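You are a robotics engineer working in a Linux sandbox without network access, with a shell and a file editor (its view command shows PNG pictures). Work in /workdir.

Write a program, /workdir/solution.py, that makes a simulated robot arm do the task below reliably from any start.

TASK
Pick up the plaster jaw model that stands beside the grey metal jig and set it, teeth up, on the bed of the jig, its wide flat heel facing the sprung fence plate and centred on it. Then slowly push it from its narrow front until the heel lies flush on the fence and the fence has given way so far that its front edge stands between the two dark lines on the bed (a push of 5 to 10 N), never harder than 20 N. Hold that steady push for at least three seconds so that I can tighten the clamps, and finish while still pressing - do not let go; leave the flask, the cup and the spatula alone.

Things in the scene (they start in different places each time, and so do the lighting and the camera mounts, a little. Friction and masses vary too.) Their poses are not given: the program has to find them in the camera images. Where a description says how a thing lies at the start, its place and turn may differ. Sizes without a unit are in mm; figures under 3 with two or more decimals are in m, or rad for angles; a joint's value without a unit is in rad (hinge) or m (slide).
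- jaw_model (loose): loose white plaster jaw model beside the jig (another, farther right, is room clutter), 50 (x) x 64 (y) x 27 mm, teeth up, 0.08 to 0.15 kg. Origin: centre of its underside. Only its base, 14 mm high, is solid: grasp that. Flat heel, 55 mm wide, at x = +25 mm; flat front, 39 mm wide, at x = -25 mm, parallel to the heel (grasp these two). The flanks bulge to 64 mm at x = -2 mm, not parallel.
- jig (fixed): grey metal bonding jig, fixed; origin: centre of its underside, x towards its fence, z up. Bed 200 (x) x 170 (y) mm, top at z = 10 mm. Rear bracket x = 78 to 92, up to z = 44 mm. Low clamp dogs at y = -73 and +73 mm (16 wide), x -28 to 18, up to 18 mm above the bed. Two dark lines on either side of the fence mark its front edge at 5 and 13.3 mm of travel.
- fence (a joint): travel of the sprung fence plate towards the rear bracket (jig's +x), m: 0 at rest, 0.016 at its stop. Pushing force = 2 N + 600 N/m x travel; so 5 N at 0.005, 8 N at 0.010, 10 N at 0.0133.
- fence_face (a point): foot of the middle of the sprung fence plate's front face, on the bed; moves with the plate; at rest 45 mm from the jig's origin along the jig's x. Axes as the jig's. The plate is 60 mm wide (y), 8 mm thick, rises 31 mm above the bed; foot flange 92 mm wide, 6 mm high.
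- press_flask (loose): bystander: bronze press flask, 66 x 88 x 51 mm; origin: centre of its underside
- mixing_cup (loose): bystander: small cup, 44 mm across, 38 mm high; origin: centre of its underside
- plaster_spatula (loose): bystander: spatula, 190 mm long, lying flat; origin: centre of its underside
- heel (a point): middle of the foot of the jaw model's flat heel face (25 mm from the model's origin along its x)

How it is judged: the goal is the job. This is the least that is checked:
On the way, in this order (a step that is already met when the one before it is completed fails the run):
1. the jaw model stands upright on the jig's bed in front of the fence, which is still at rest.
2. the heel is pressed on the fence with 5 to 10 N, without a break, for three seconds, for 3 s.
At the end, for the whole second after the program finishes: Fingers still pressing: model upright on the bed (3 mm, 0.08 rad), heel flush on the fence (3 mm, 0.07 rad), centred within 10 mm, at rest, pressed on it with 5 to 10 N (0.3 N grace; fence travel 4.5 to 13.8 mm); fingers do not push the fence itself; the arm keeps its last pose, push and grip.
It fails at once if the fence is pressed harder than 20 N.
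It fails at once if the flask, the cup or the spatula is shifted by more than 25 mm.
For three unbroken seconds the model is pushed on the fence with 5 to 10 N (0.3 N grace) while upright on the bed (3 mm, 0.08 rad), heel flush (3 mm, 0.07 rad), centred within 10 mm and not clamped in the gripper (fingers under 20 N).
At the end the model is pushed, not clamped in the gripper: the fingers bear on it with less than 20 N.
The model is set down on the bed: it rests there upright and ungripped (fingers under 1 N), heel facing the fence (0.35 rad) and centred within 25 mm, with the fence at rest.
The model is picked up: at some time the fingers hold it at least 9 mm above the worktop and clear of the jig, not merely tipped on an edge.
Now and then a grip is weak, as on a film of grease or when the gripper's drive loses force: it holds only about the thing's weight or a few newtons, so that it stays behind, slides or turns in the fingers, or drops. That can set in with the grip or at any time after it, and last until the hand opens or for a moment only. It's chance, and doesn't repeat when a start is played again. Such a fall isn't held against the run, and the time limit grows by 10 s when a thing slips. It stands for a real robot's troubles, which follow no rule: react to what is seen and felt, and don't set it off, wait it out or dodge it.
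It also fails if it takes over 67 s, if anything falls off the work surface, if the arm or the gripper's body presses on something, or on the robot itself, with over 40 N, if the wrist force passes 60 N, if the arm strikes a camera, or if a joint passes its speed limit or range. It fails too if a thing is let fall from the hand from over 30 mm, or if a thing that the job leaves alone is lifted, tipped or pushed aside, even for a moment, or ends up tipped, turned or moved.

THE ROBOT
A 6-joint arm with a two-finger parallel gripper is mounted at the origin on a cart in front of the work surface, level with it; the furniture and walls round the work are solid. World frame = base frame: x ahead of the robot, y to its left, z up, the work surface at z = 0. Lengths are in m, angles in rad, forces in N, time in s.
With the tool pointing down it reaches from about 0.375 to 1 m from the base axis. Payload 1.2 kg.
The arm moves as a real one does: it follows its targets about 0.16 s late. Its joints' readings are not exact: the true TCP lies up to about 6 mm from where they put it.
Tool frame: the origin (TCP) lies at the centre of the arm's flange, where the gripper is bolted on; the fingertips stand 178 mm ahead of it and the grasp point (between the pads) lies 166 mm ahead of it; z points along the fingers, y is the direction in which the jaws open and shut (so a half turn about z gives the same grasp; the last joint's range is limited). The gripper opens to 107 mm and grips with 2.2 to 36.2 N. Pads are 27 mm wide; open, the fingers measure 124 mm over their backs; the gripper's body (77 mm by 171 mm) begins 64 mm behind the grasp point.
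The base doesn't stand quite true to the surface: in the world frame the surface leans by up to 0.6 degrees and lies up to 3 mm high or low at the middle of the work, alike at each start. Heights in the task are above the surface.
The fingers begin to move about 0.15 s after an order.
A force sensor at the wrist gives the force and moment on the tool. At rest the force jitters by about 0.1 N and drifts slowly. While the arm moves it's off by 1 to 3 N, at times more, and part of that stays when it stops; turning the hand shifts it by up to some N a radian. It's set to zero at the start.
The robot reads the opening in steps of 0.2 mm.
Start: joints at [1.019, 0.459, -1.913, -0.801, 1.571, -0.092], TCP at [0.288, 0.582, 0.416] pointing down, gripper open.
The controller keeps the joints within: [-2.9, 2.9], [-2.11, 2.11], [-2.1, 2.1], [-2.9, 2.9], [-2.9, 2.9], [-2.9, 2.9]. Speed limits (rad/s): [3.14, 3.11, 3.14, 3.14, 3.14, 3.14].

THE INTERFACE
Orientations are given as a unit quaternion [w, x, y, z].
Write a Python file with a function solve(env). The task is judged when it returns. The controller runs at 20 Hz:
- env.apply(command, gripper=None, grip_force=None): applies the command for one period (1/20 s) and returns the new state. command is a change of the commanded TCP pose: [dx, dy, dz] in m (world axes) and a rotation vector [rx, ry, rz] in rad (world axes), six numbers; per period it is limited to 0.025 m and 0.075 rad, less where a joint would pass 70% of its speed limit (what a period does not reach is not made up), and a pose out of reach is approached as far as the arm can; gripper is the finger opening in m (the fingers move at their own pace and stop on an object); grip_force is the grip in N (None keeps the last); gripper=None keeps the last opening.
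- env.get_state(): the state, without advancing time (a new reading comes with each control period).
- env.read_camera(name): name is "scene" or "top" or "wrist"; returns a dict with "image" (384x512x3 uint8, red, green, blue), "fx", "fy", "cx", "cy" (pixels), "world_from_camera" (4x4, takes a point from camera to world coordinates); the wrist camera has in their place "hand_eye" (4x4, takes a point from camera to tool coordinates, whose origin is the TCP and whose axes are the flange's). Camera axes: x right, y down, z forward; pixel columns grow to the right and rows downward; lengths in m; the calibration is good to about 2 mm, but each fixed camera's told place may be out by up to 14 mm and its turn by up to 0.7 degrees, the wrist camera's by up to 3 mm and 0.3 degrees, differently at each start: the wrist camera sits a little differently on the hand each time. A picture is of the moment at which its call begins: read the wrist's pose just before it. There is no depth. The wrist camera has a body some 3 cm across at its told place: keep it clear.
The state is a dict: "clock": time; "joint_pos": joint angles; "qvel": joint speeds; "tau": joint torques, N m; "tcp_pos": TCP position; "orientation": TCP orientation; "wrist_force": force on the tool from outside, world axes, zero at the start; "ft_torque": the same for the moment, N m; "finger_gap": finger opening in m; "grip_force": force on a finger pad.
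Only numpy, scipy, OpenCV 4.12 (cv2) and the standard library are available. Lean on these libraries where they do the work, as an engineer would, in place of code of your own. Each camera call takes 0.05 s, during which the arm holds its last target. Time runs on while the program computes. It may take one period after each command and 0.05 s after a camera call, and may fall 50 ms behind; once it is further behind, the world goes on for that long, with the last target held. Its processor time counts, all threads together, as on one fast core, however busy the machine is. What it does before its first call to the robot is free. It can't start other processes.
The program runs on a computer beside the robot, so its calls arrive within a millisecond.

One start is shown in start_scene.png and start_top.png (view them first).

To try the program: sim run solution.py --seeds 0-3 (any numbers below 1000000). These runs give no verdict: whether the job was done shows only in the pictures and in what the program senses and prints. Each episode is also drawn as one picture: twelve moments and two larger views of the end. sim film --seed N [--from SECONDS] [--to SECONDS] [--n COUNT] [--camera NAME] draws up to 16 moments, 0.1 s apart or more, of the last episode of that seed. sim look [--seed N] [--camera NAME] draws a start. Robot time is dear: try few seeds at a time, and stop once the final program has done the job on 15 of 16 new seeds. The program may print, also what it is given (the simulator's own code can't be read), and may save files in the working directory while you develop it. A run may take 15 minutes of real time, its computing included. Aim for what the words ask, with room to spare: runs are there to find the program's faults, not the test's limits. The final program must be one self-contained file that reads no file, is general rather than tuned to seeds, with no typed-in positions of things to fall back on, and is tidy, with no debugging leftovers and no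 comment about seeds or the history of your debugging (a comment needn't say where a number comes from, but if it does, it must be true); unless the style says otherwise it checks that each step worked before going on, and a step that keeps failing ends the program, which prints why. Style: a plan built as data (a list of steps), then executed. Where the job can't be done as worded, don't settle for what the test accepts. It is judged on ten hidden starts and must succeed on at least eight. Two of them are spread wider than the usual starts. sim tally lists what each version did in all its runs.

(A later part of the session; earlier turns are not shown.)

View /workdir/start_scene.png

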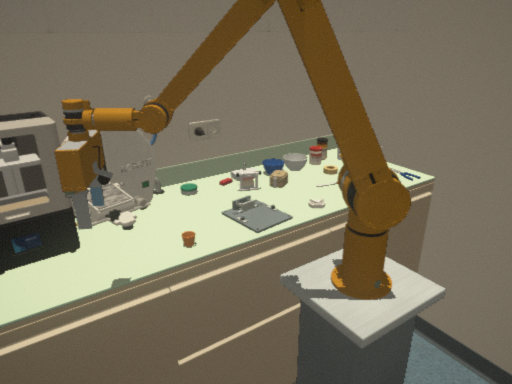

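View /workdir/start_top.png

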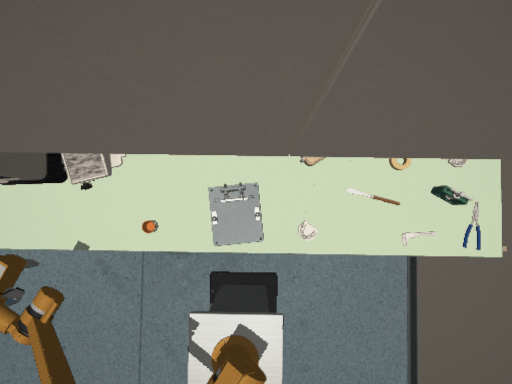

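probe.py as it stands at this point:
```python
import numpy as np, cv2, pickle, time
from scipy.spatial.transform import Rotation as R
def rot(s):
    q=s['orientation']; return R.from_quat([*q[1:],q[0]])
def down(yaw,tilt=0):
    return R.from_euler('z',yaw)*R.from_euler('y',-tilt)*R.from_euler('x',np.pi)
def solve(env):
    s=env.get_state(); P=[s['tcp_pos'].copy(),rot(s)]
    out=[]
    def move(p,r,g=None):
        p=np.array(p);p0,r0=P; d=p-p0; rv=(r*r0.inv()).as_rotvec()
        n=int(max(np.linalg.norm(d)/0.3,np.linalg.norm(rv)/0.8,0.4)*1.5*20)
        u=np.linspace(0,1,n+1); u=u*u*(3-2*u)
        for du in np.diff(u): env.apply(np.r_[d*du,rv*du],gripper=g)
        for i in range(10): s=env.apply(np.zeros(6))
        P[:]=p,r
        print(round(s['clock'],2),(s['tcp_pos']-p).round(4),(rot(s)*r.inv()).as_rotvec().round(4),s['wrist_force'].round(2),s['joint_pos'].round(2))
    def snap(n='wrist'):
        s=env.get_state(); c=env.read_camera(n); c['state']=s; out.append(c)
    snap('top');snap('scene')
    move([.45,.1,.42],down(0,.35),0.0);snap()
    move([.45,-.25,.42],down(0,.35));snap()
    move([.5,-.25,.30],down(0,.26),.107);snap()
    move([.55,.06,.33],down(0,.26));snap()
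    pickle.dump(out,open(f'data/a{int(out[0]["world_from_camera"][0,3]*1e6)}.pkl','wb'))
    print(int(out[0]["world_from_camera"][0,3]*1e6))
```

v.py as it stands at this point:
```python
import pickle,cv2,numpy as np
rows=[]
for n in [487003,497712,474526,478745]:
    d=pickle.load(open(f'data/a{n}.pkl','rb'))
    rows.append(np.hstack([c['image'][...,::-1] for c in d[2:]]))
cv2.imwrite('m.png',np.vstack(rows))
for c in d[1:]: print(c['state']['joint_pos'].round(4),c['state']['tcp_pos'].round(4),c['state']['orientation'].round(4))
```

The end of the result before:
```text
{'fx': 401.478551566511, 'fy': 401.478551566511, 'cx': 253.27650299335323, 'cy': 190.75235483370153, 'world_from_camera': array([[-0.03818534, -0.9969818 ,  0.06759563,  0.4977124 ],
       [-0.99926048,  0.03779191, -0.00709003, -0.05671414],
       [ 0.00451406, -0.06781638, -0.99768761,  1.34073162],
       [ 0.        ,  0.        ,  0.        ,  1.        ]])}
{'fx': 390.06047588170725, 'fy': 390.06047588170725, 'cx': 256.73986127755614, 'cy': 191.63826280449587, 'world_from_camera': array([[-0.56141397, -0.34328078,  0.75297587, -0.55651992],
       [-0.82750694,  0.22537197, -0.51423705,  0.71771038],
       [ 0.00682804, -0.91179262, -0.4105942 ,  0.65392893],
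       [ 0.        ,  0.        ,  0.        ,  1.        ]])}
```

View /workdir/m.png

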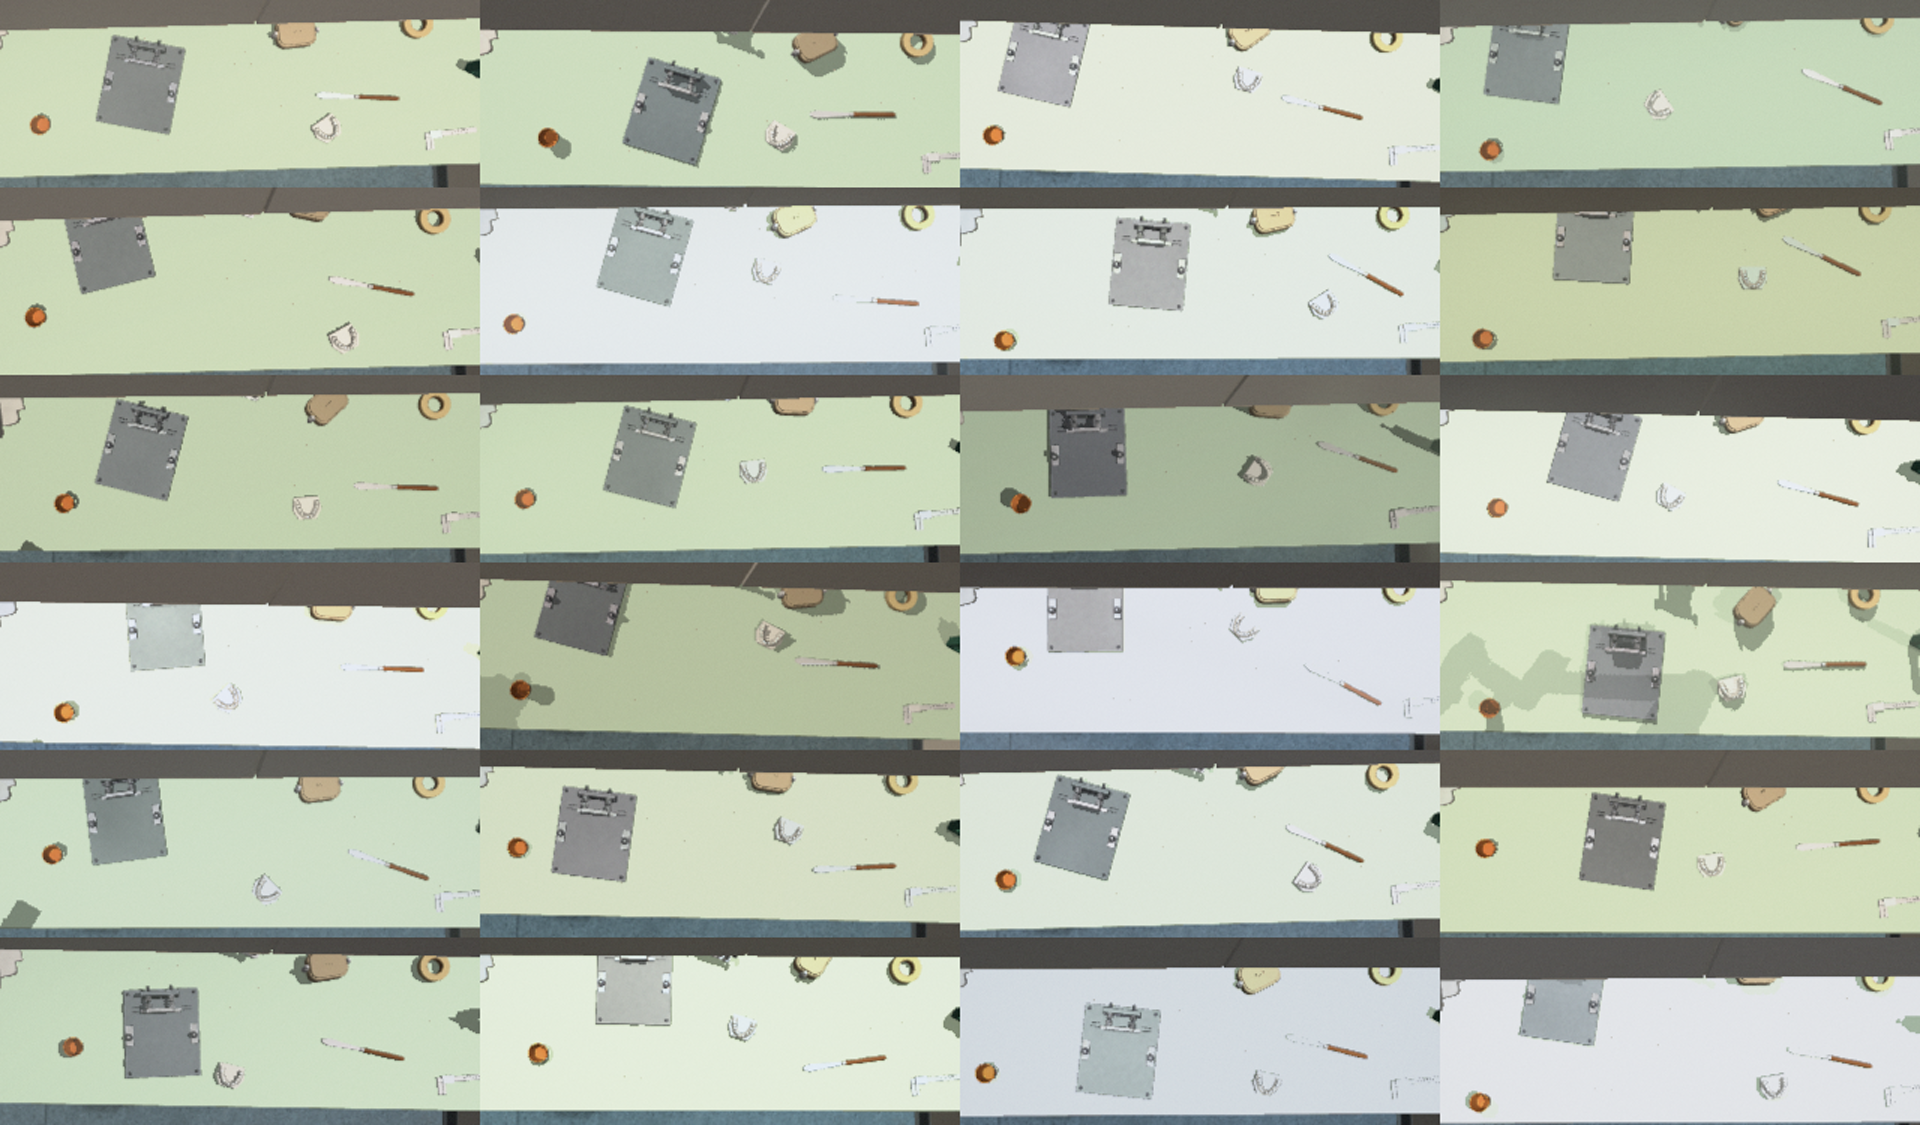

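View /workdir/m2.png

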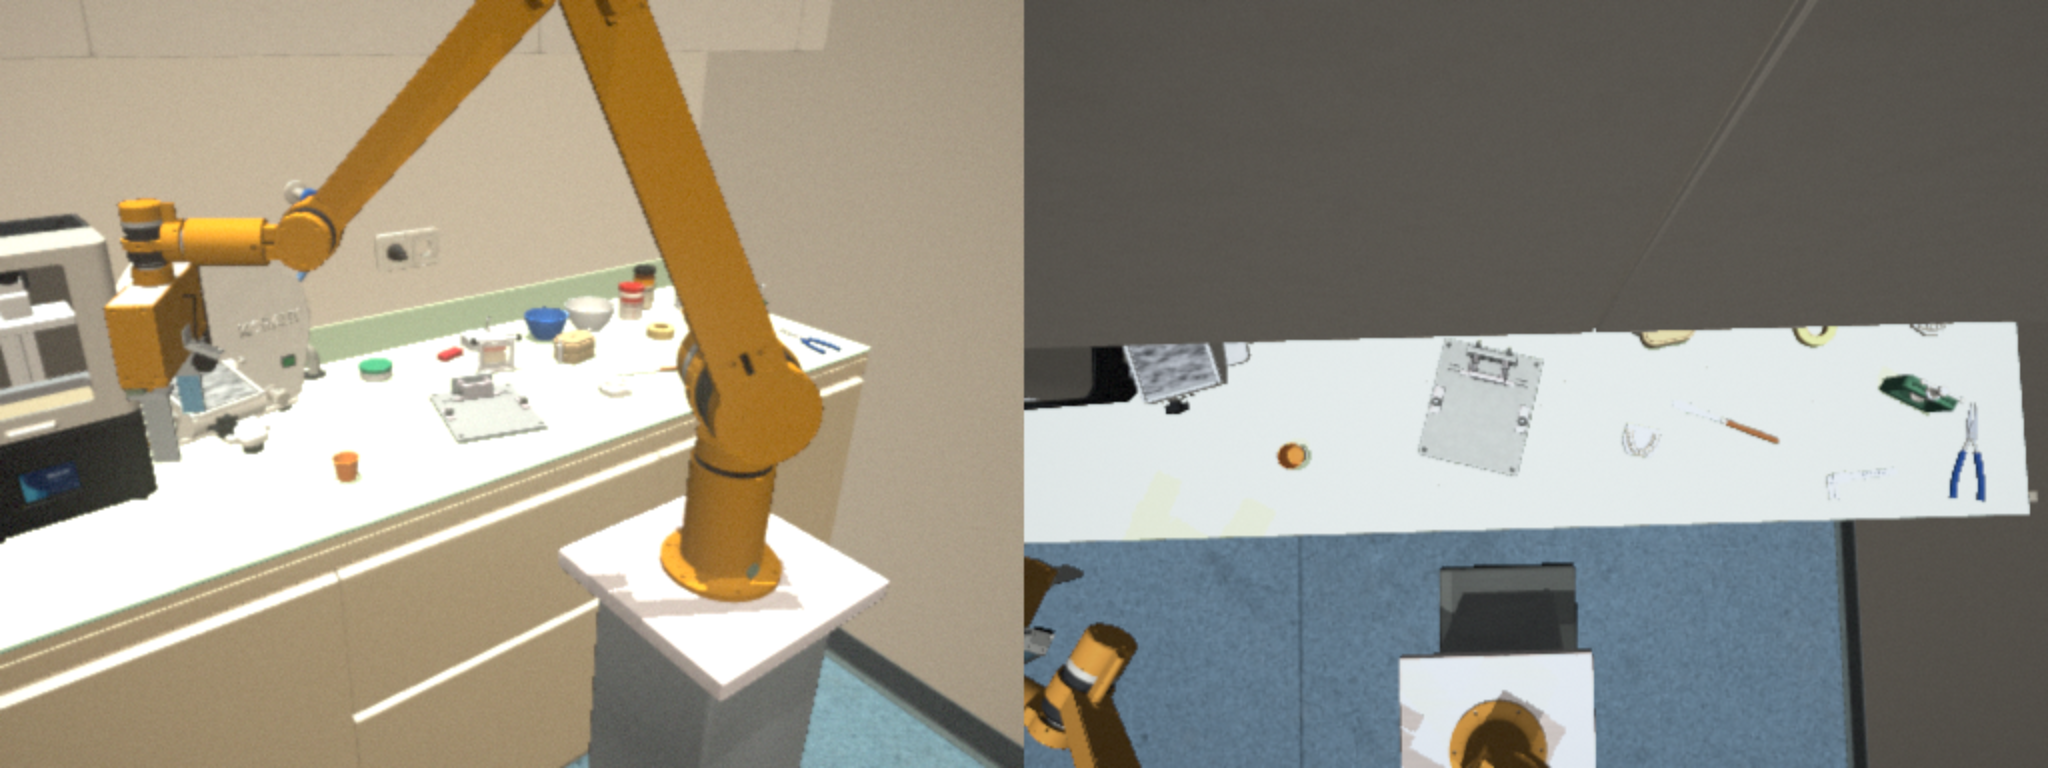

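```bash
cd /workdir; cat > kin.py <<'E'
import numpy as np
from scipy.spatial.transform import Rotation as Rot
SH,LINKS,FL,SIDE=0.26358,np.array([0.5184,0.37915,0.15379]),0.04019,0.05996
MOUNT=Rot.from_euler('XZ',[np.pi/2,np.pi/2])
def wrap(a): return (a+np.pi)%(2*np.pi)-np.pi
def fk(q):
    a=np.cumsum([q[1],-q[2],q[3]])
    r=Rot.from_euler('z',q[0])*Rot.from_euler('YZY',[a[2],q[4],-q[5]])*MOUNT
    return Rot.from_euler('z',q[0]).apply([LINKS@np.sin(a),SIDE,SH+LINKS@np.cos(a)])+r.apply([0,0,FL]),r
def ik(p,r):
    w=p-r.apply([0,0,FL]); rho=np.hypot(*w[:2])
    q1=np.arctan2(w[1],w[0])-np.arcsin(SIDE/rho)
    a,b,c=(Rot.from_euler('z',-q1)*r*MOUNT.inv()).as_euler('YZY')
    a,b,c=a+np.pi,-b,c+np.pi
    u=np.sqrt(rho**2-SIDE**2)-LINKS[2]*np.sin(a); v=w[2]-SH-LINKS[2]*np.cos(a)
    k=(u*u+v*v-LINKS[0]**2-LINKS[1]**2)/(2*LINKS[0]*LINKS[1])
    if abs(k)>1: return None
    e=np.arccos(k); q2=np.arctan2(u,v)-np.arctan2(LINKS[1]*np.sin(e),LINKS[0]+LINKS[1]*k)
    return np.array([q1,q2,-e,wrap(a-q2-e),b,wrap(-c)])
def down(yaw): return Rot.from_euler('ZX',[yaw,np.pi])
def smooth(u): u=np.clip(u,0,1); return u*u*(3-2*u)
def flip_path(q0,q1,n):
    u=np.linspace(0,1,n+1); s=smooth(u)
    Q=q0+np.outer(s,q1-q0)
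    Q[:,3]=q0[3]+(q1[3]-q0[3])*(s+0.8*np.sin(2*np.pi*s)/(2*np.pi))
    return Q
E
cat > k2.py <<'E'
from kin import *
import pickle
d=pickle.load(open('data/a487003.pkl','rb'))
for c in d[1:3]:
    s=c['state'];p,r=fk(s['joint_pos']);print(p-s['tcp_pos'],r.as_quat(scalar_first=True),s['orientation'])
for p in [(.55,.08,.4),(.45,-.1,.18),(.72,0,.18),(.7,0,.25),(.66,0,.33)]:
    q=ik(np.array(p),down(np.pi/2));print(p,q)
q0=d[1]['state']['joint_pos']; q1=ik(np.array([.52,.08,.38]),down(np.pi/2))
Q=flip_path(q0,q1,84)
print(np.abs(np.diff(Q,axis=0)).max(0)*20)
P=[fk(q) for q in Q]
print(max((b[1]*a[1].inv()).magnitude() for a,b in zip(P,P[1:])),max(np.linalg.norm(a[0]-b[0]) for a,b in zip(P,P[1:])))
for q,(p,r) in list(zip(Q,P))[::6]: print(q.round(2),p.round(2),(p+r.apply([0,0,.178])).round(2))
def ray(c,px):
    s=c['state'];r=Rot.from_quat(s['orientation'],scalar_first=True);H=c['hand_eye']
    v=r.apply(H[:3,:3]@[(px[0]-c['cx'])/c['fx'],(px[1]-c['cy'])/c['fy'],1]);return s['tcp_pos']+r.apply(H[:3,3]),v/np.linalg.norm(v)
def tri(*R):
    A=sum(np.eye(3)-np.outer(v,v) for o,v in R);b=sum((np.eye(3)-np.outer(v,v))@o for o,v in R);return np.linalg.solve(A,b)
def plane(c,px,z): o,v=ray(c,px);return o+v*(z-o[2])/v[2]
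print('knob',tri(ray(d[2],(118,120)),ray(d[5],(45,188))),'switch',tri(ray(d[2],(130,80)),ray(d[5],(45,156))),'corner',tri(ray(d[2],(167,80)),ray(d[5],(108,142))))
print('artic',tri(ray(d[3],(740-512,68)),ray(d[4],(1240-1024,38))))
print(plane(d[2],(458,312),.014),plane(d[2],(316,186),.01))
for n,px,pj in [(497712,(822-512,675-384),(636-512,632-384)),(478745,(793-512,1370-1152),(632-512,1383-1152))]:
    d=pickle.load(open(f'data/a{n}.pkl','rb'));print(plane(d[3],px,.014),plane(d[3],pj,.01))
E
python3 k2.py
```

```text
[ 5.55111512e-17  1.11022302e-16 -2.22044605e-16] [ 3.50207779e-04  8.49637833e-01  5.27366031e-01 -7.06599424e-04] [ 3.50207779e-04  8.49637833e-01  5.27366031e-01 -7.06599424e-04]
[1.11022302e-16 0.00000000e+00 5.55111512e-17] [ 6.79996924e-03  9.91023782e-01 -8.76817910e-04  1.33509756e-01] [ 6.79996924e-03  9.91023782e-01 -8.76817910e-04  1.33509756e-01]
(0.55, 0.08, 0.4) [ 0.03634829  0.80575589 -1.26697125  2.63966185 -1.57079633  1.60714462]
(0.45, -0.1, 0.18) [-0.34911004  0.97765811 -1.66626392  2.06846694 -1.57079633  1.22168629]
(0.72, 0, 0.18) [-0.08337434  1.41816692 -0.4808048   2.81341726 -1.57079633  1.48742199]
(0.7, 0, 0.25) [-0.08576224  1.26650037 -0.65065988  2.79522873 -1.57079633  1.48503409]
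(0.66, 0, 0.33) [-0.09097392  1.0814295  -0.85927151  2.77168797 -1.57079633  1.47982241]
[0.3499919  0.11313265 0.18590503 1.29669153 1.12178702 0.60760985]
0.06836552442937141 0.011458465621677018
[ 1.02  0.46 -1.91 -0.8   1.57 -0.09] [0.29 0.58 0.42] [0.29 0.58 0.24]
[ 1.    0.46 -1.91 -0.71  1.53 -0.07] [0.3  0.58 0.4 ] [0.3  0.56 0.23]
[ 0.96  0.48 -1.88 -0.47  1.4   0.  ] [0.32 0.55 0.37] [0.31 0.49 0.2 ]
[ 0.9   0.5  -1.85 -0.12  1.2   0.11] [0.35 0.51 0.33] [0.33 0.39 0.2 ]
[ 0.82  0.52 -1.81  0.27  0.95  0.24] [0.37 0.45 0.3 ] [0.36 0.29 0.23]
[ 0.73  0.55 -1.76  0.59  0.65  0.4 ] [0.4  0.4  0.29] [0.42 0.22 0.27]
[ 0.63  0.58 -1.71  0.78  0.33  0.58] [0.44 0.35 0.29] [0.5  0.18 0.29]
[ 0.53  0.62 -1.65  0.87  0.    0.76] [0.5  0.31 0.29] [0.59 0.16 0.29]
[ 0.42  0.65 -1.6   0.96 -0.33  0.94] [0.55 0.27 0.28] [0.67 0.14 0.28]
[ 0.32  0.68 -1.54  1.16 -0.65  1.11] [0.57 0.22 0.28] [0.72 0.12 0.25]
[ 0.23  0.71 -1.5   1.48 -0.95  1.27] [0.57 0.17 0.28] [0.71 0.1  0.21]
[ 0.15  0.74 -1.45  1.86 -1.2   1.41] [0.54 0.13 0.3 ] [0.66 0.08 0.17]
[ 0.09  0.76 -1.42  2.21 -1.4   1.51] [0.53 0.1  0.34] [0.58 0.08 0.17]
[ 0.05  0.77 -1.4   2.46 -1.53  1.58] [0.52 0.09 0.37] [0.54 0.08 0.19]
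[ 0.04  0.78 -1.39  2.54 -1.57  1.61] [0.52 0.08 0.38] [0.52 0.08 0.2 ]
knob [0.70962838 0.34677749 0.05340718] switch [0.7411206  0.31168863 0.1088455 ] corner [0.75585803 0.28129479 0.06070499]
artic [ 0.78520581 -0.13974687  0.08114594]
[ 0.45021877 -0.10816756  0.014     ] [0.62593657 0.08817011 0.01      ]
[ 0.49343963 -0.25053132  0.014     ] [0.55592073 0.01333069 0.01      ]
[ 0.59767086 -0.20950575  0.014     ] [0.58012552 0.01871588 0.01      ]
```

```bash
cd /workdir; cat kin.py > probe.py; cat >> probe.py <<'E'
import pickle
def solve(env):
    s=env.get_state(); P=[s['tcp_pos'].copy(),Rot.from_quat(s['orientation'],scalar_first=True)]
    out=[]
    def go(p,r,g=None):
        s=env.apply(np.r_[p-P[0],(r*P[1].inv()).as_rotvec()],gripper=g);P[:]=p,r;return s
    def rep():
        for i in range(10): s=env.apply(np.zeros(6))
        print(round(s['clock'],2),(s['tcp_pos']-P[0]).round(4),(Rot.from_quat(s['orientation'],scalar_first=True)*P[1].inv()).as_rotvec().round(4),s['wrist_force'].round(2),s['joint_pos'].round(2))
    def move(p,r,g=None):
        p=np.array(p);p0,r0=P; d=p-p0; rv=(r*r0.inv()).as_rotvec()
        n=int(max(np.linalg.norm(d)/0.3,np.linalg.norm(rv)/0.8,0.4)*1.5*20)
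        for u in smooth(np.linspace(0,1,n+1)[1:]): go(p0+d*u,Rot.from_rotvec(rv*u)*r0,g)
        rep()
    def snap(n='wrist'):
        s=env.get_state(); c=env.read_camera(n); c['state']=s; out.append(c)
    snap('top')
    key=int(out[0]["world_from_camera"][0,3]*1e6)
    m,my,j,jy={487003:((.45,-.108),-.7,(.626,.088),-.23),497712:((.493,-.25),-.2,(.556,.013),-.23),478745:((.598,-.21),-.6,(.58,.019),-.05)}[key]
    Q=flip_path(s['joint_pos'],ik(np.array([.55,.08,.38]),down(np.pi/2)),84)
    for i,q in enumerate(Q[1:]):
        s=go(*fk(q))
        if i%12==0: print((s['joint_pos']-Q[max(i-2,0)]).round(2))
    rep();snap()
    move([*j,.30],down(np.pi/2+jy));snap()
    move([*j,.245],down(np.pi/2+jy));snap()
    move([.55,-.2,.38],down(np.pi/2));snap()
    move([*m,.29],down(np.pi/2+my));snap()
    move([*m,.225],down(np.pi/2+my));snap()
    if key==497712:
        move([*m,.192],down(np.pi/2+my));snap()
        f0=env.get_state()['wrist_force']
        for i in range(70):
            s=go(P[0]-[0,0,.0004],P[1]); f=s['wrist_force']-f0
            print(round(P[0][2],4),round(s['tcp_pos'][2],4),f.round(1))
            if f[2]>4:break
        for i in range(8):
            s=go(*P);print(round(P[0][2],4),round(s['tcp_pos'][2],4),(s['wrist_force']-f0).round(1))
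        move(P[0]+[0,0,.004],P[1]);snap()
    pickle.dump(out,open(f'data/b{key}.pkl','wb'))
E
sim run probe.py --seeds 4; sim run probe.py --seeds 2;sim run probe.py --seeds 6; cat > v.py <<'E'
import pickle,cv2,numpy as np
rows=[]
for n in [487003,497712,478745]:
    d=pickle.load(open(f'data/b{n}.pkl','rb'))
    rows.append(np.vstack([c['image'][...,::-1] for c in d[1:7]]))
cv2.imwrite('m.png',cv2.convertScaleAbs(np.hstack(rows),alpha=1.4))
E
python3 v.py
```

View /workdir/m.png

```text
seed 4: ran (17.0 s)
  peaks (forces smoothed over 0.04 s; joint_speed as a share of its limit): {'wrist_N': 8.35, 'joint_speed': 0.42}
  printed:
    [-0. -0. -0. -0. -0.  0.]
    [-0.   -0.    0.    0.01 -0.01  0.  ]
    [-0. -0.  0.  0. -0.  0.]
    [-0.   -0.   -0.   -0.01 -0.   -0.  ]
    [-0. -0. -0.  0. -0. -0.]
    [-0.   -0.   -0.    0.01 -0.   -0.  ]
    [ 0. -0. -0. -0.  0. -0.]
    4.75 [-0.      0.0002  0.0005] [ 0.0007 -0.0011  0.0003] [ 1.02 -0.14 -0.  ] [ 0.04  0.83 -1.28  2.6  -1.57  1.61]
    5.9 [0.     0.0004 0.0006] [ 0.0007 -0.0012  0.0006] [ 0.55 -0.12  0.05] [-0.08  0.92 -1.33  2.46 -1.57  1.72]
    7.05 [0.0001 0.0001 0.0006] [ 0.0005 -0.0012 -0.0001] [ 0.83 -0.09  0.25] [-0.08  0.99 -1.35  2.38 -1.57  1.72]
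    8.85 [0.0001 0.0005 0.0006] [ 0.0007 -0.0009  0.0007] [ 0.79 -0.44 -0.13] [-0.45  0.88 -1.17  2.66 -1.57  1.12]
    10.0 [0.0003 0.0004 0.0009] [ 0.0003 -0.0017  0.0009] [ 0.43 -0.47  0.04] [-0.58  0.92 -1.35  2.44 -1.57  1.19]
    11.15 [0.     0.0001 0.0006] [ 0.0005 -0.0011 -0.    ] [0.48 0.01 0.09] [-0.58  1.01 -1.36  2.34 -1.57  1.19]
    12.3 [0.     0.     0.0006] [ 0.0005 -0.001  -0.    ] [ 0.67 -0.17 -0.  ] [-0.58  1.06 -1.36  2.29 -1.57  1.19]
    0.1916 0.1926 [ 0.  -0.3  0.1]
    0.1912 0.1925 [-0.2 -0.2 -0.1]
    0.1908 0.1925 [-0.2 -0.2  0.2]
    0.1904 0.1923 [ 0.2 -0.2 -0.2]
    0.19 0.192 [-0.2  0.1 -0.1]
    0.1896 0.1915 [0.3 0.2 0.3]
    0.1892 0.191 [-0.4 -0.1  0.4]
    0.1888 0.1906 [-0.8 -0.2  0.4]
    0.1884 0.1901 [-0.2 -0.6 -0. ]
    0.188 0.1897 [-0.4 -0.4  0.2]
    0.1876 0.1892 [-0.3 -0.3  0.3]
    0.1872 0.1888 [-0.5 -0.5  0.1]
    0.1868 0.1884 [-0.1 -0.2  0.4]
    0.1864 0.188 [-0.6 -0.1  0.6]
    0.186 0.1876 [-0.3 -0.  -0. ]
    0.1856 0.1872 [-0.3 -0.3 -0. ]
    0.1852 0.1868 [0.  0.1 0.3]
    0.1848 0.1864 [-0.2  0.1  0.4]
    0.1844 0.186 [-0.2  0.1  0.7]
    0.184 0.1856 [-0.7  0.   0.6]
    0.1836 0.1852 [-0.4 -0.1  0.3]
    0.1832 0.1848 [ 0.  -0.1  0.4]
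    0.1828 0.1844 [-0.6 -0.2 -0.2]
    0.1824 0.184 [-0.2 -0.4 -0. ]
    0.182 0.1836 [-0.4 -0.1  0.1]
    0.1816 0.1832 [-0.3 -0.  -0. ]
    0.1812 0.1828 [-0.5  0.3  0. ]
    0.1808 0.1824 [-0.2 -0.6 -0.1]
    0.1804 0.182 [-0.1 -0.3  0. ]
    0.18 0.1816 [-0.1 -0.3 -0. ]
    0.1796 0.1812 [-0.1  0.1 -0. ]
    0.1792 0.1808 [-0.2 -0.1  0. ]
    0.1788 0.1804 [-0.2  0.1  0.4]
    0.1784 0.18 [-0.1 -0.2  0.2]
    0.178 0.1796 [-0.1  0.   0.1]
    0.1776 0.1796 [ 0.4 -0.5  5.2]
    0.1776 0.1795 [ 0.3 -1.   7.2]
    0.1776 0.1795 [ 0.6 -0.4  7.7]
    0.1776 0.1795 [ 0.5 -0.4  8.1]
    0.1776 0.1795 [ 0.6 -0.4  8.6]
    0.1776 0.1795 [ 0.5 -0.3  8.3]
    0.1776 0.1795 [ 0.3 -0.4  8.4]
    0.1776 0.1795 [ 0.2 -0.4  8.6]
    0.1776 0.1795 [ 0.4 -0.1  8.4]
    15.65 [0.     0.     0.0004] [ 0.0005 -0.0011 -0.0001] [ 0.65 -0.09  0.05] [-0.58  1.08 -1.36  2.28 -1.57  1.19]
seed 4 drawn, picture: /workdir/pics/film_6_4.png
1 run
seed 2: ran (13.55 s)
  peaks (forces smoothed over 0.04 s; joint_speed as a share of its limit): {'wrist_N': 0.99, 'joint_speed': 0.42}
  printed:
    [-0. -0. -0.  0.  0. -0.]
    [-0.   -0.    0.    0.01 -0.01  0.  ]
    [-0. -0.  0.  0. -0.  0.]
    [-0.   -0.   -0.   -0.01 -0.   -0.  ]
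    [-0. -0. -0.  0. -0. -0.]
    [-0.   -0.    0.    0.01 -0.   -0.  ]
    [ 0. -0. -0. -0.  0. -0.]
    4.75 [-0.      0.0002  0.0005] [ 0.0007 -0.0011  0.0003] [0.16 0.47 0.18] [ 0.04  0.83 -1.28  2.6  -1.57  1.61]
    5.9 [-0.0001 -0.      0.0011] [ 0.0008 -0.0018 -0.0001] [-0.04  0.01  0.27] [ 0.04  1.05 -1.02  2.64 -1.57  1.85]
    7.05 [0.     0.0001 0.0006] [ 0.0006 -0.0011 -0.    ] [ 0.25 -0.21  0.02] [ 0.04  1.11 -1.03  2.56 -1.57  1.85]
    9.2 [0.0001 0.0006 0.0006] [ 0.0006 -0.0011  0.0009] [ 0.21  0.45 -0.25] [-0.45  0.88 -1.17  2.66 -1.57  1.12]
    11.05 [ 0.0001 -0.0001  0.0005] [ 0.0001 -0.0013 -0.0002] [ 0.1  -0.59 -0.08] [-0.37  0.8  -1.65  2.26 -1.57  1.91]
    12.2 [0.     0.0001 0.0006] [-0.0001 -0.0014  0.    ] [-0.11 -0.3   0.09] [-0.37  0.9  -1.67  2.14 -1.57  1.91]
seed 2 drawn, picture: /workdir/pics/film_7_2.png
1 run
seed 6: ran (13.0 s)
  peaks (forces smoothed over 0.04 s; joint_speed as a share of its limit): {'wrist_N': 0.94, 'joint_speed': 0.42}
  printed:
    [ 0. -0. -0. -0.  0. -0.]
    [-0.   -0.    0.    0.01 -0.01  0.  ]
    [-0. -0.  0.  0. -0.  0.]
    [-0.   -0.   -0.   -0.01 -0.   -0.  ]
    [-0. -0. -0.  0. -0. -0.]
    [-0.   -0.   -0.    0.01 -0.   -0.  ]
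    [ 0. -0. -0. -0.  0. -0.]
    4.75 [-0.      0.0002  0.0005] [ 0.0007 -0.0011  0.0003] [-1.27 -0.35  0.04] [ 0.04  0.83 -1.28  2.6  -1.57  1.61]
    5.9 [-0.      0.0003  0.0007] [ 0.0008 -0.0011  0.0005] [-0.89  0.29 -0.15] [-0.07  0.96 -1.24  2.52 -1.57  1.55]
    7.05 [0.     0.0001 0.0006] [ 0.0007 -0.0011  0.    ] [-0.85  0.49 -0.18] [-0.07  1.03 -1.25  2.43 -1.57  1.55]
    8.85 [0.0001 0.0007 0.0005] [ 0.0007 -0.0007  0.001 ] [-1.17  0.44  0.34] [-0.45  0.88 -1.17  2.66 -1.57  1.12]
    10.5 [-0.0001  0.      0.0009] [ 0.     -0.0016 -0.    ] [ 0.04 -0.18  0.33] [-0.43  1.06 -1.01  2.63 -1.57  1.74]
    11.65 [0.     0.0001 0.0005] [ 0.0001 -0.0011  0.    ] [-0.09 -0.25  0.13] [-0.43  1.14 -1.03  2.54 -1.57  1.74]
seed 6 drawn, picture: /workdir/pics/film_8_6.png
1 run
```

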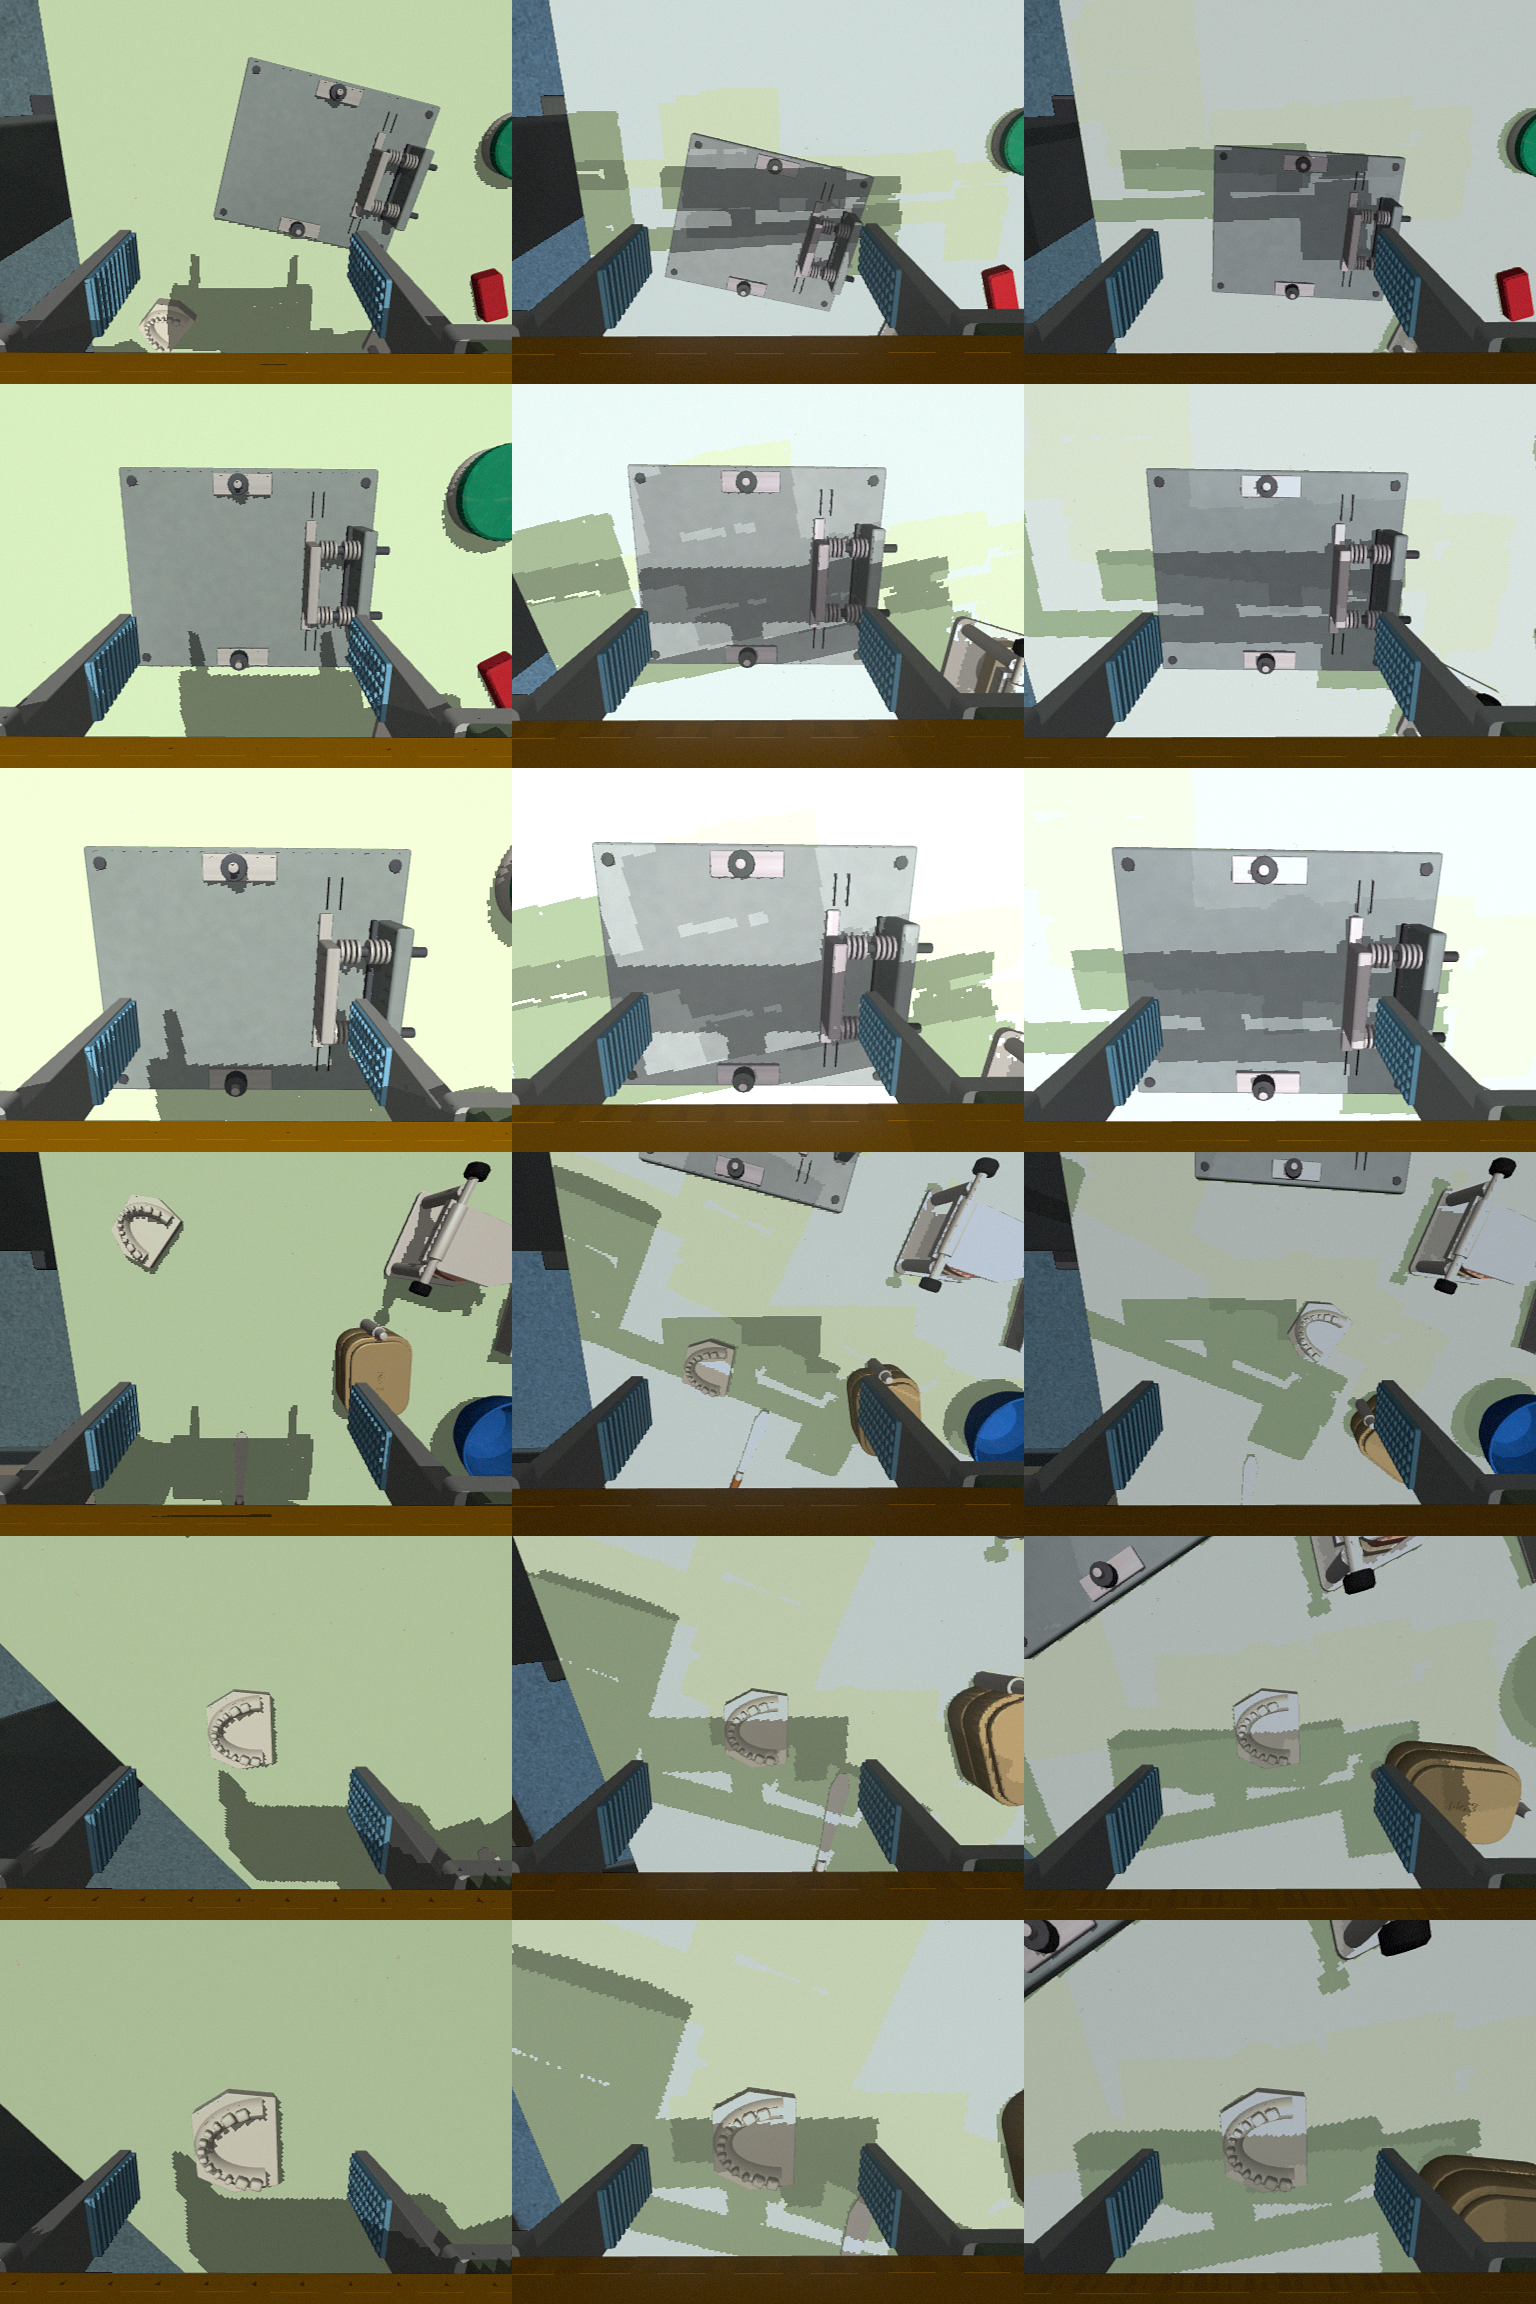

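```bash
cd /workdir; cat > r.py <<'E'
from kin import *
import pickle,cv2
def proj(c,P):
    s=c['state'];T=np.eye(4);T[:3,:3]=Rot.from_quat(s['orientation'],scalar_first=True).as_matrix();T[:3,3]=s['tcp_pos']
    W=np.linalg.inv(T@c['hand_eye']);p=P@W[:3,:3].T+W[:3,3]
    return np.stack([p[...,0]/p[...,2]*c['fx']+c['cx'],p[...,1]/p[...,2]*c['fy']+c['cy']],-1)
def ortho(c,x,y,a,z,hw,hh,res):
    u,v=np.meshgrid(np.arange(-hw,hw,res),-np.arange(-hh,hh,res))
    P=np.stack([x+u*np.cos(a)-v*np.sin(a),y+u*np.sin(a)+v*np.cos(a),z+0*u],-1)
    return cv2.convertScaleAbs(cv2.remap(c['image'][...,::-1],proj(c,P).astype('f4'),None,cv2.INTER_CUBIC),alpha=1.4)
D={n:pickle.load(open(f'data/b{n}.pkl','rb')) for n in [487003,497712,478745]}
o=[ortho(D[487003][6],.45,-.108,-.7,.014,.045,.045,.00015),ortho(D[497712][7],.493,-.25,-.2,.014,.045,.045,.00015),ortho(D[478745][6],.598,-.21,-.6,.014,.045,.045,.00015)]
o=np.hstack([i[:600,:600] for i in o])
j=ortho(D[487003][3],.626,.088,-.23,.01,.12,.1,.0002)[:1000,:1200]
j=np.hstack([j,ortho(D[478745][3],.58,.019,-.05,.01,.12,.1,.0002)[:1000,600:1200]])
cv2.imwrite('m.png',np.vstack([o,j]))
cv2.imwrite('m2.png',cv2.resize(np.hstack([c['image'][...,::-1] for c in D[497712][7:9]]),None,fx=2,fy=2))
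E
python3 r.py
```

View /workdir/m.png

View /workdir/m2.png

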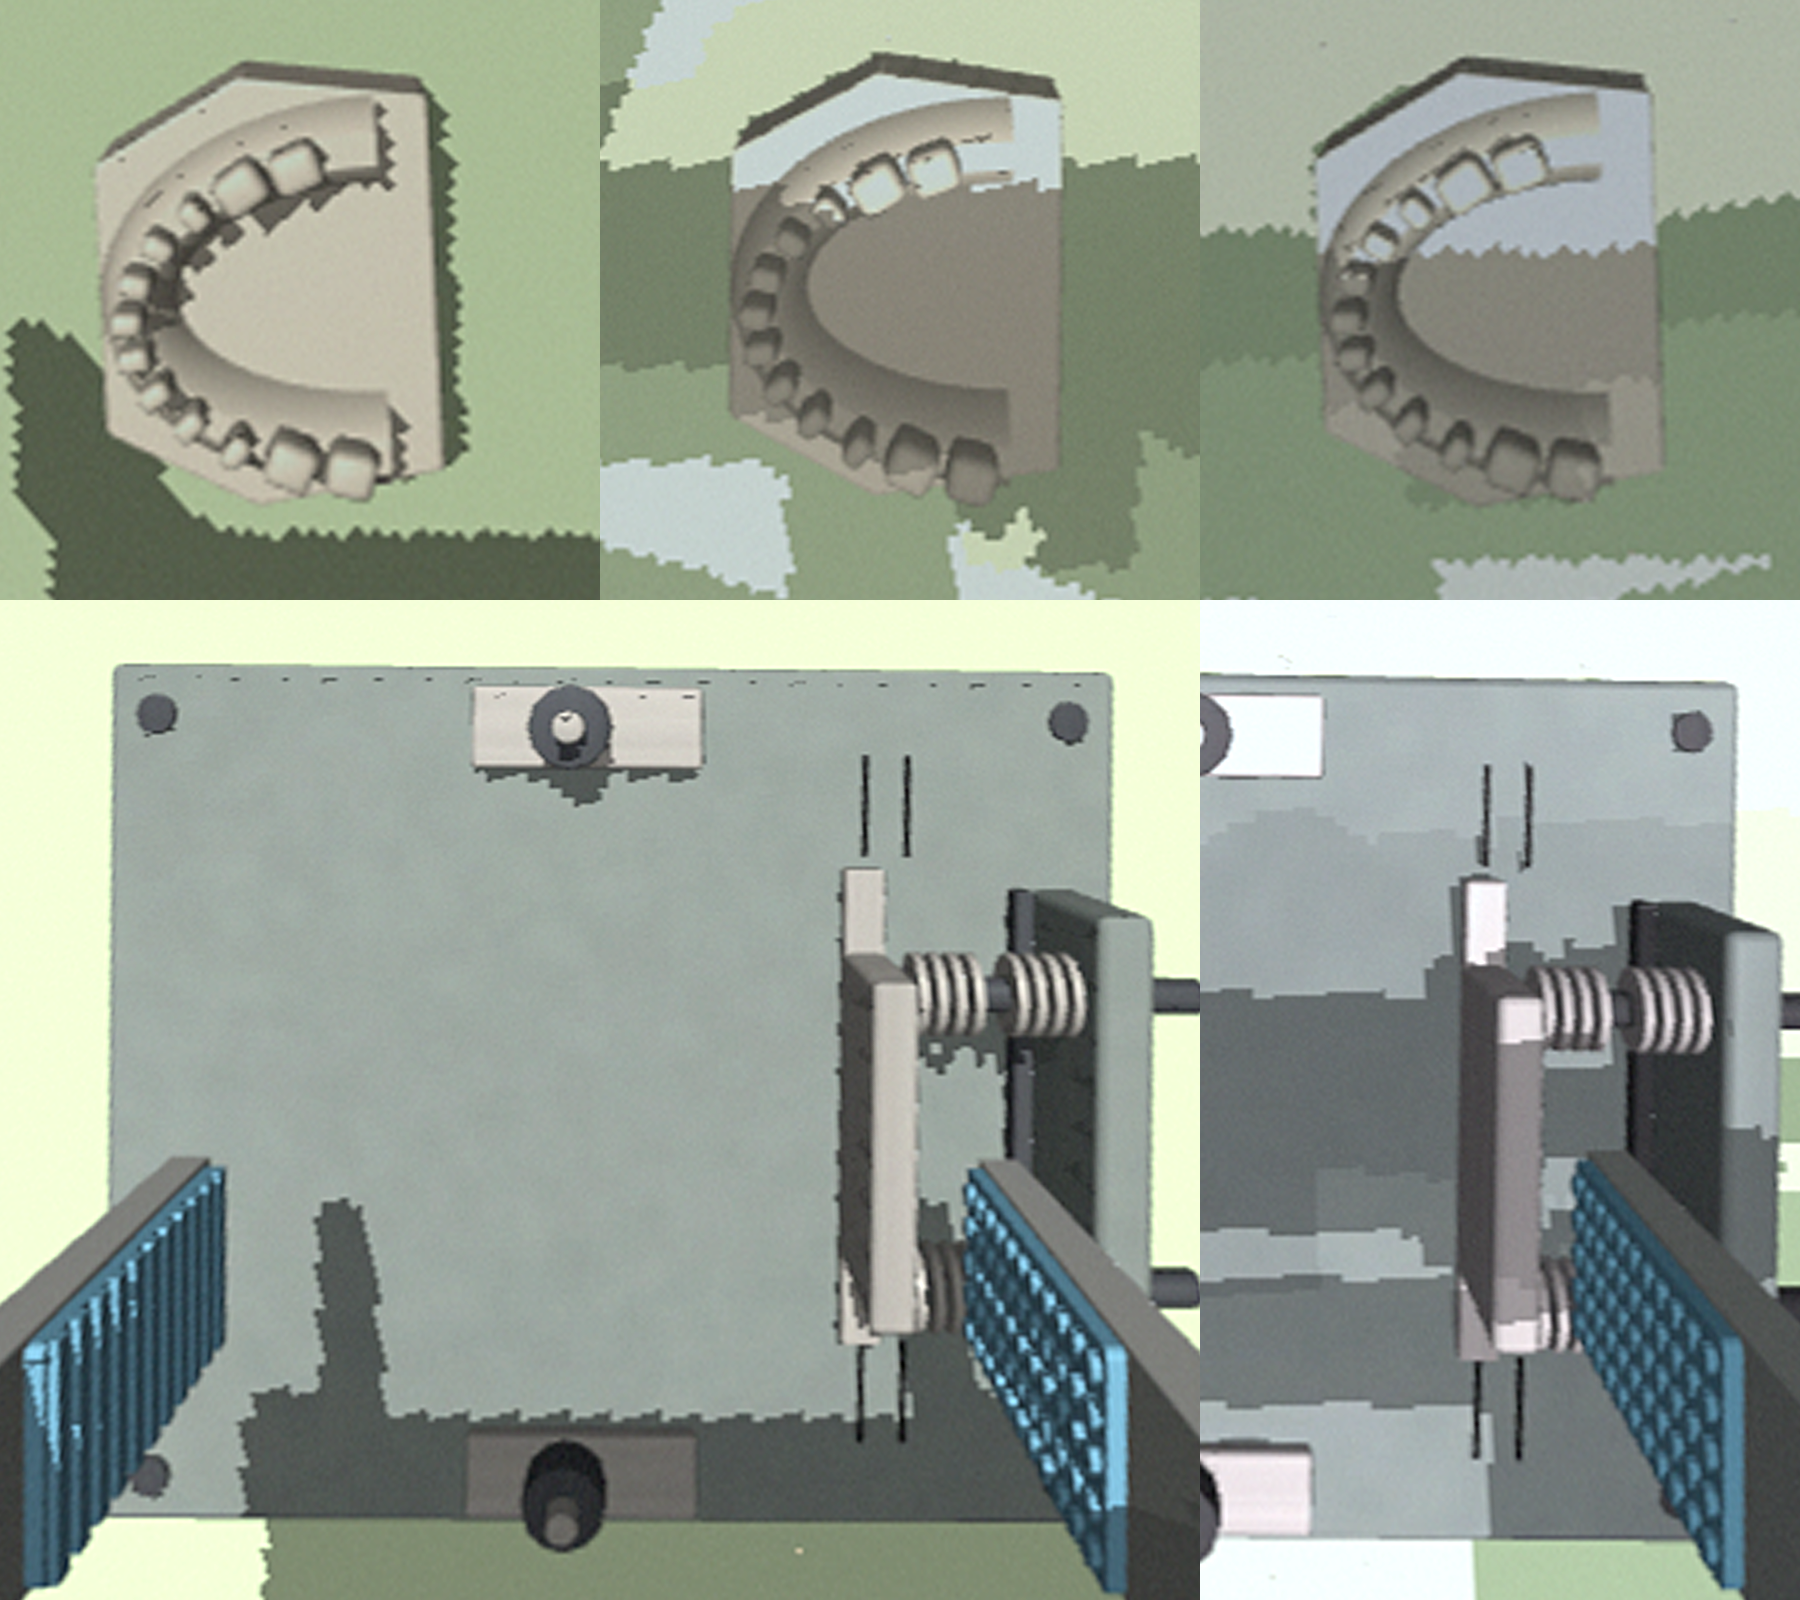

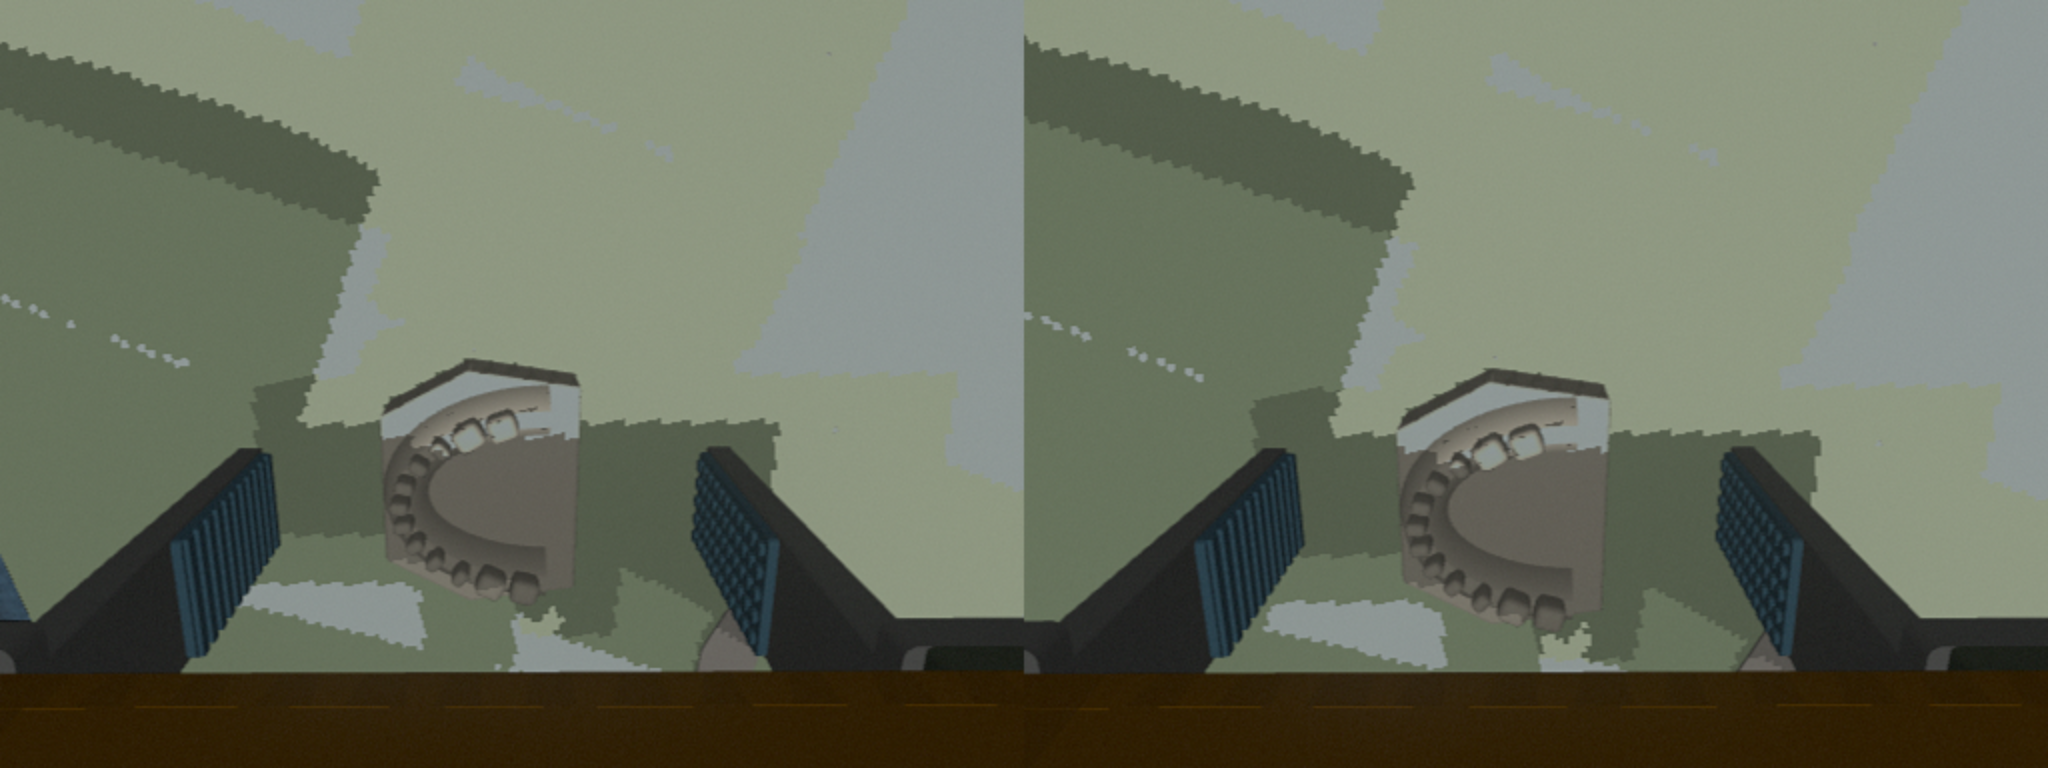

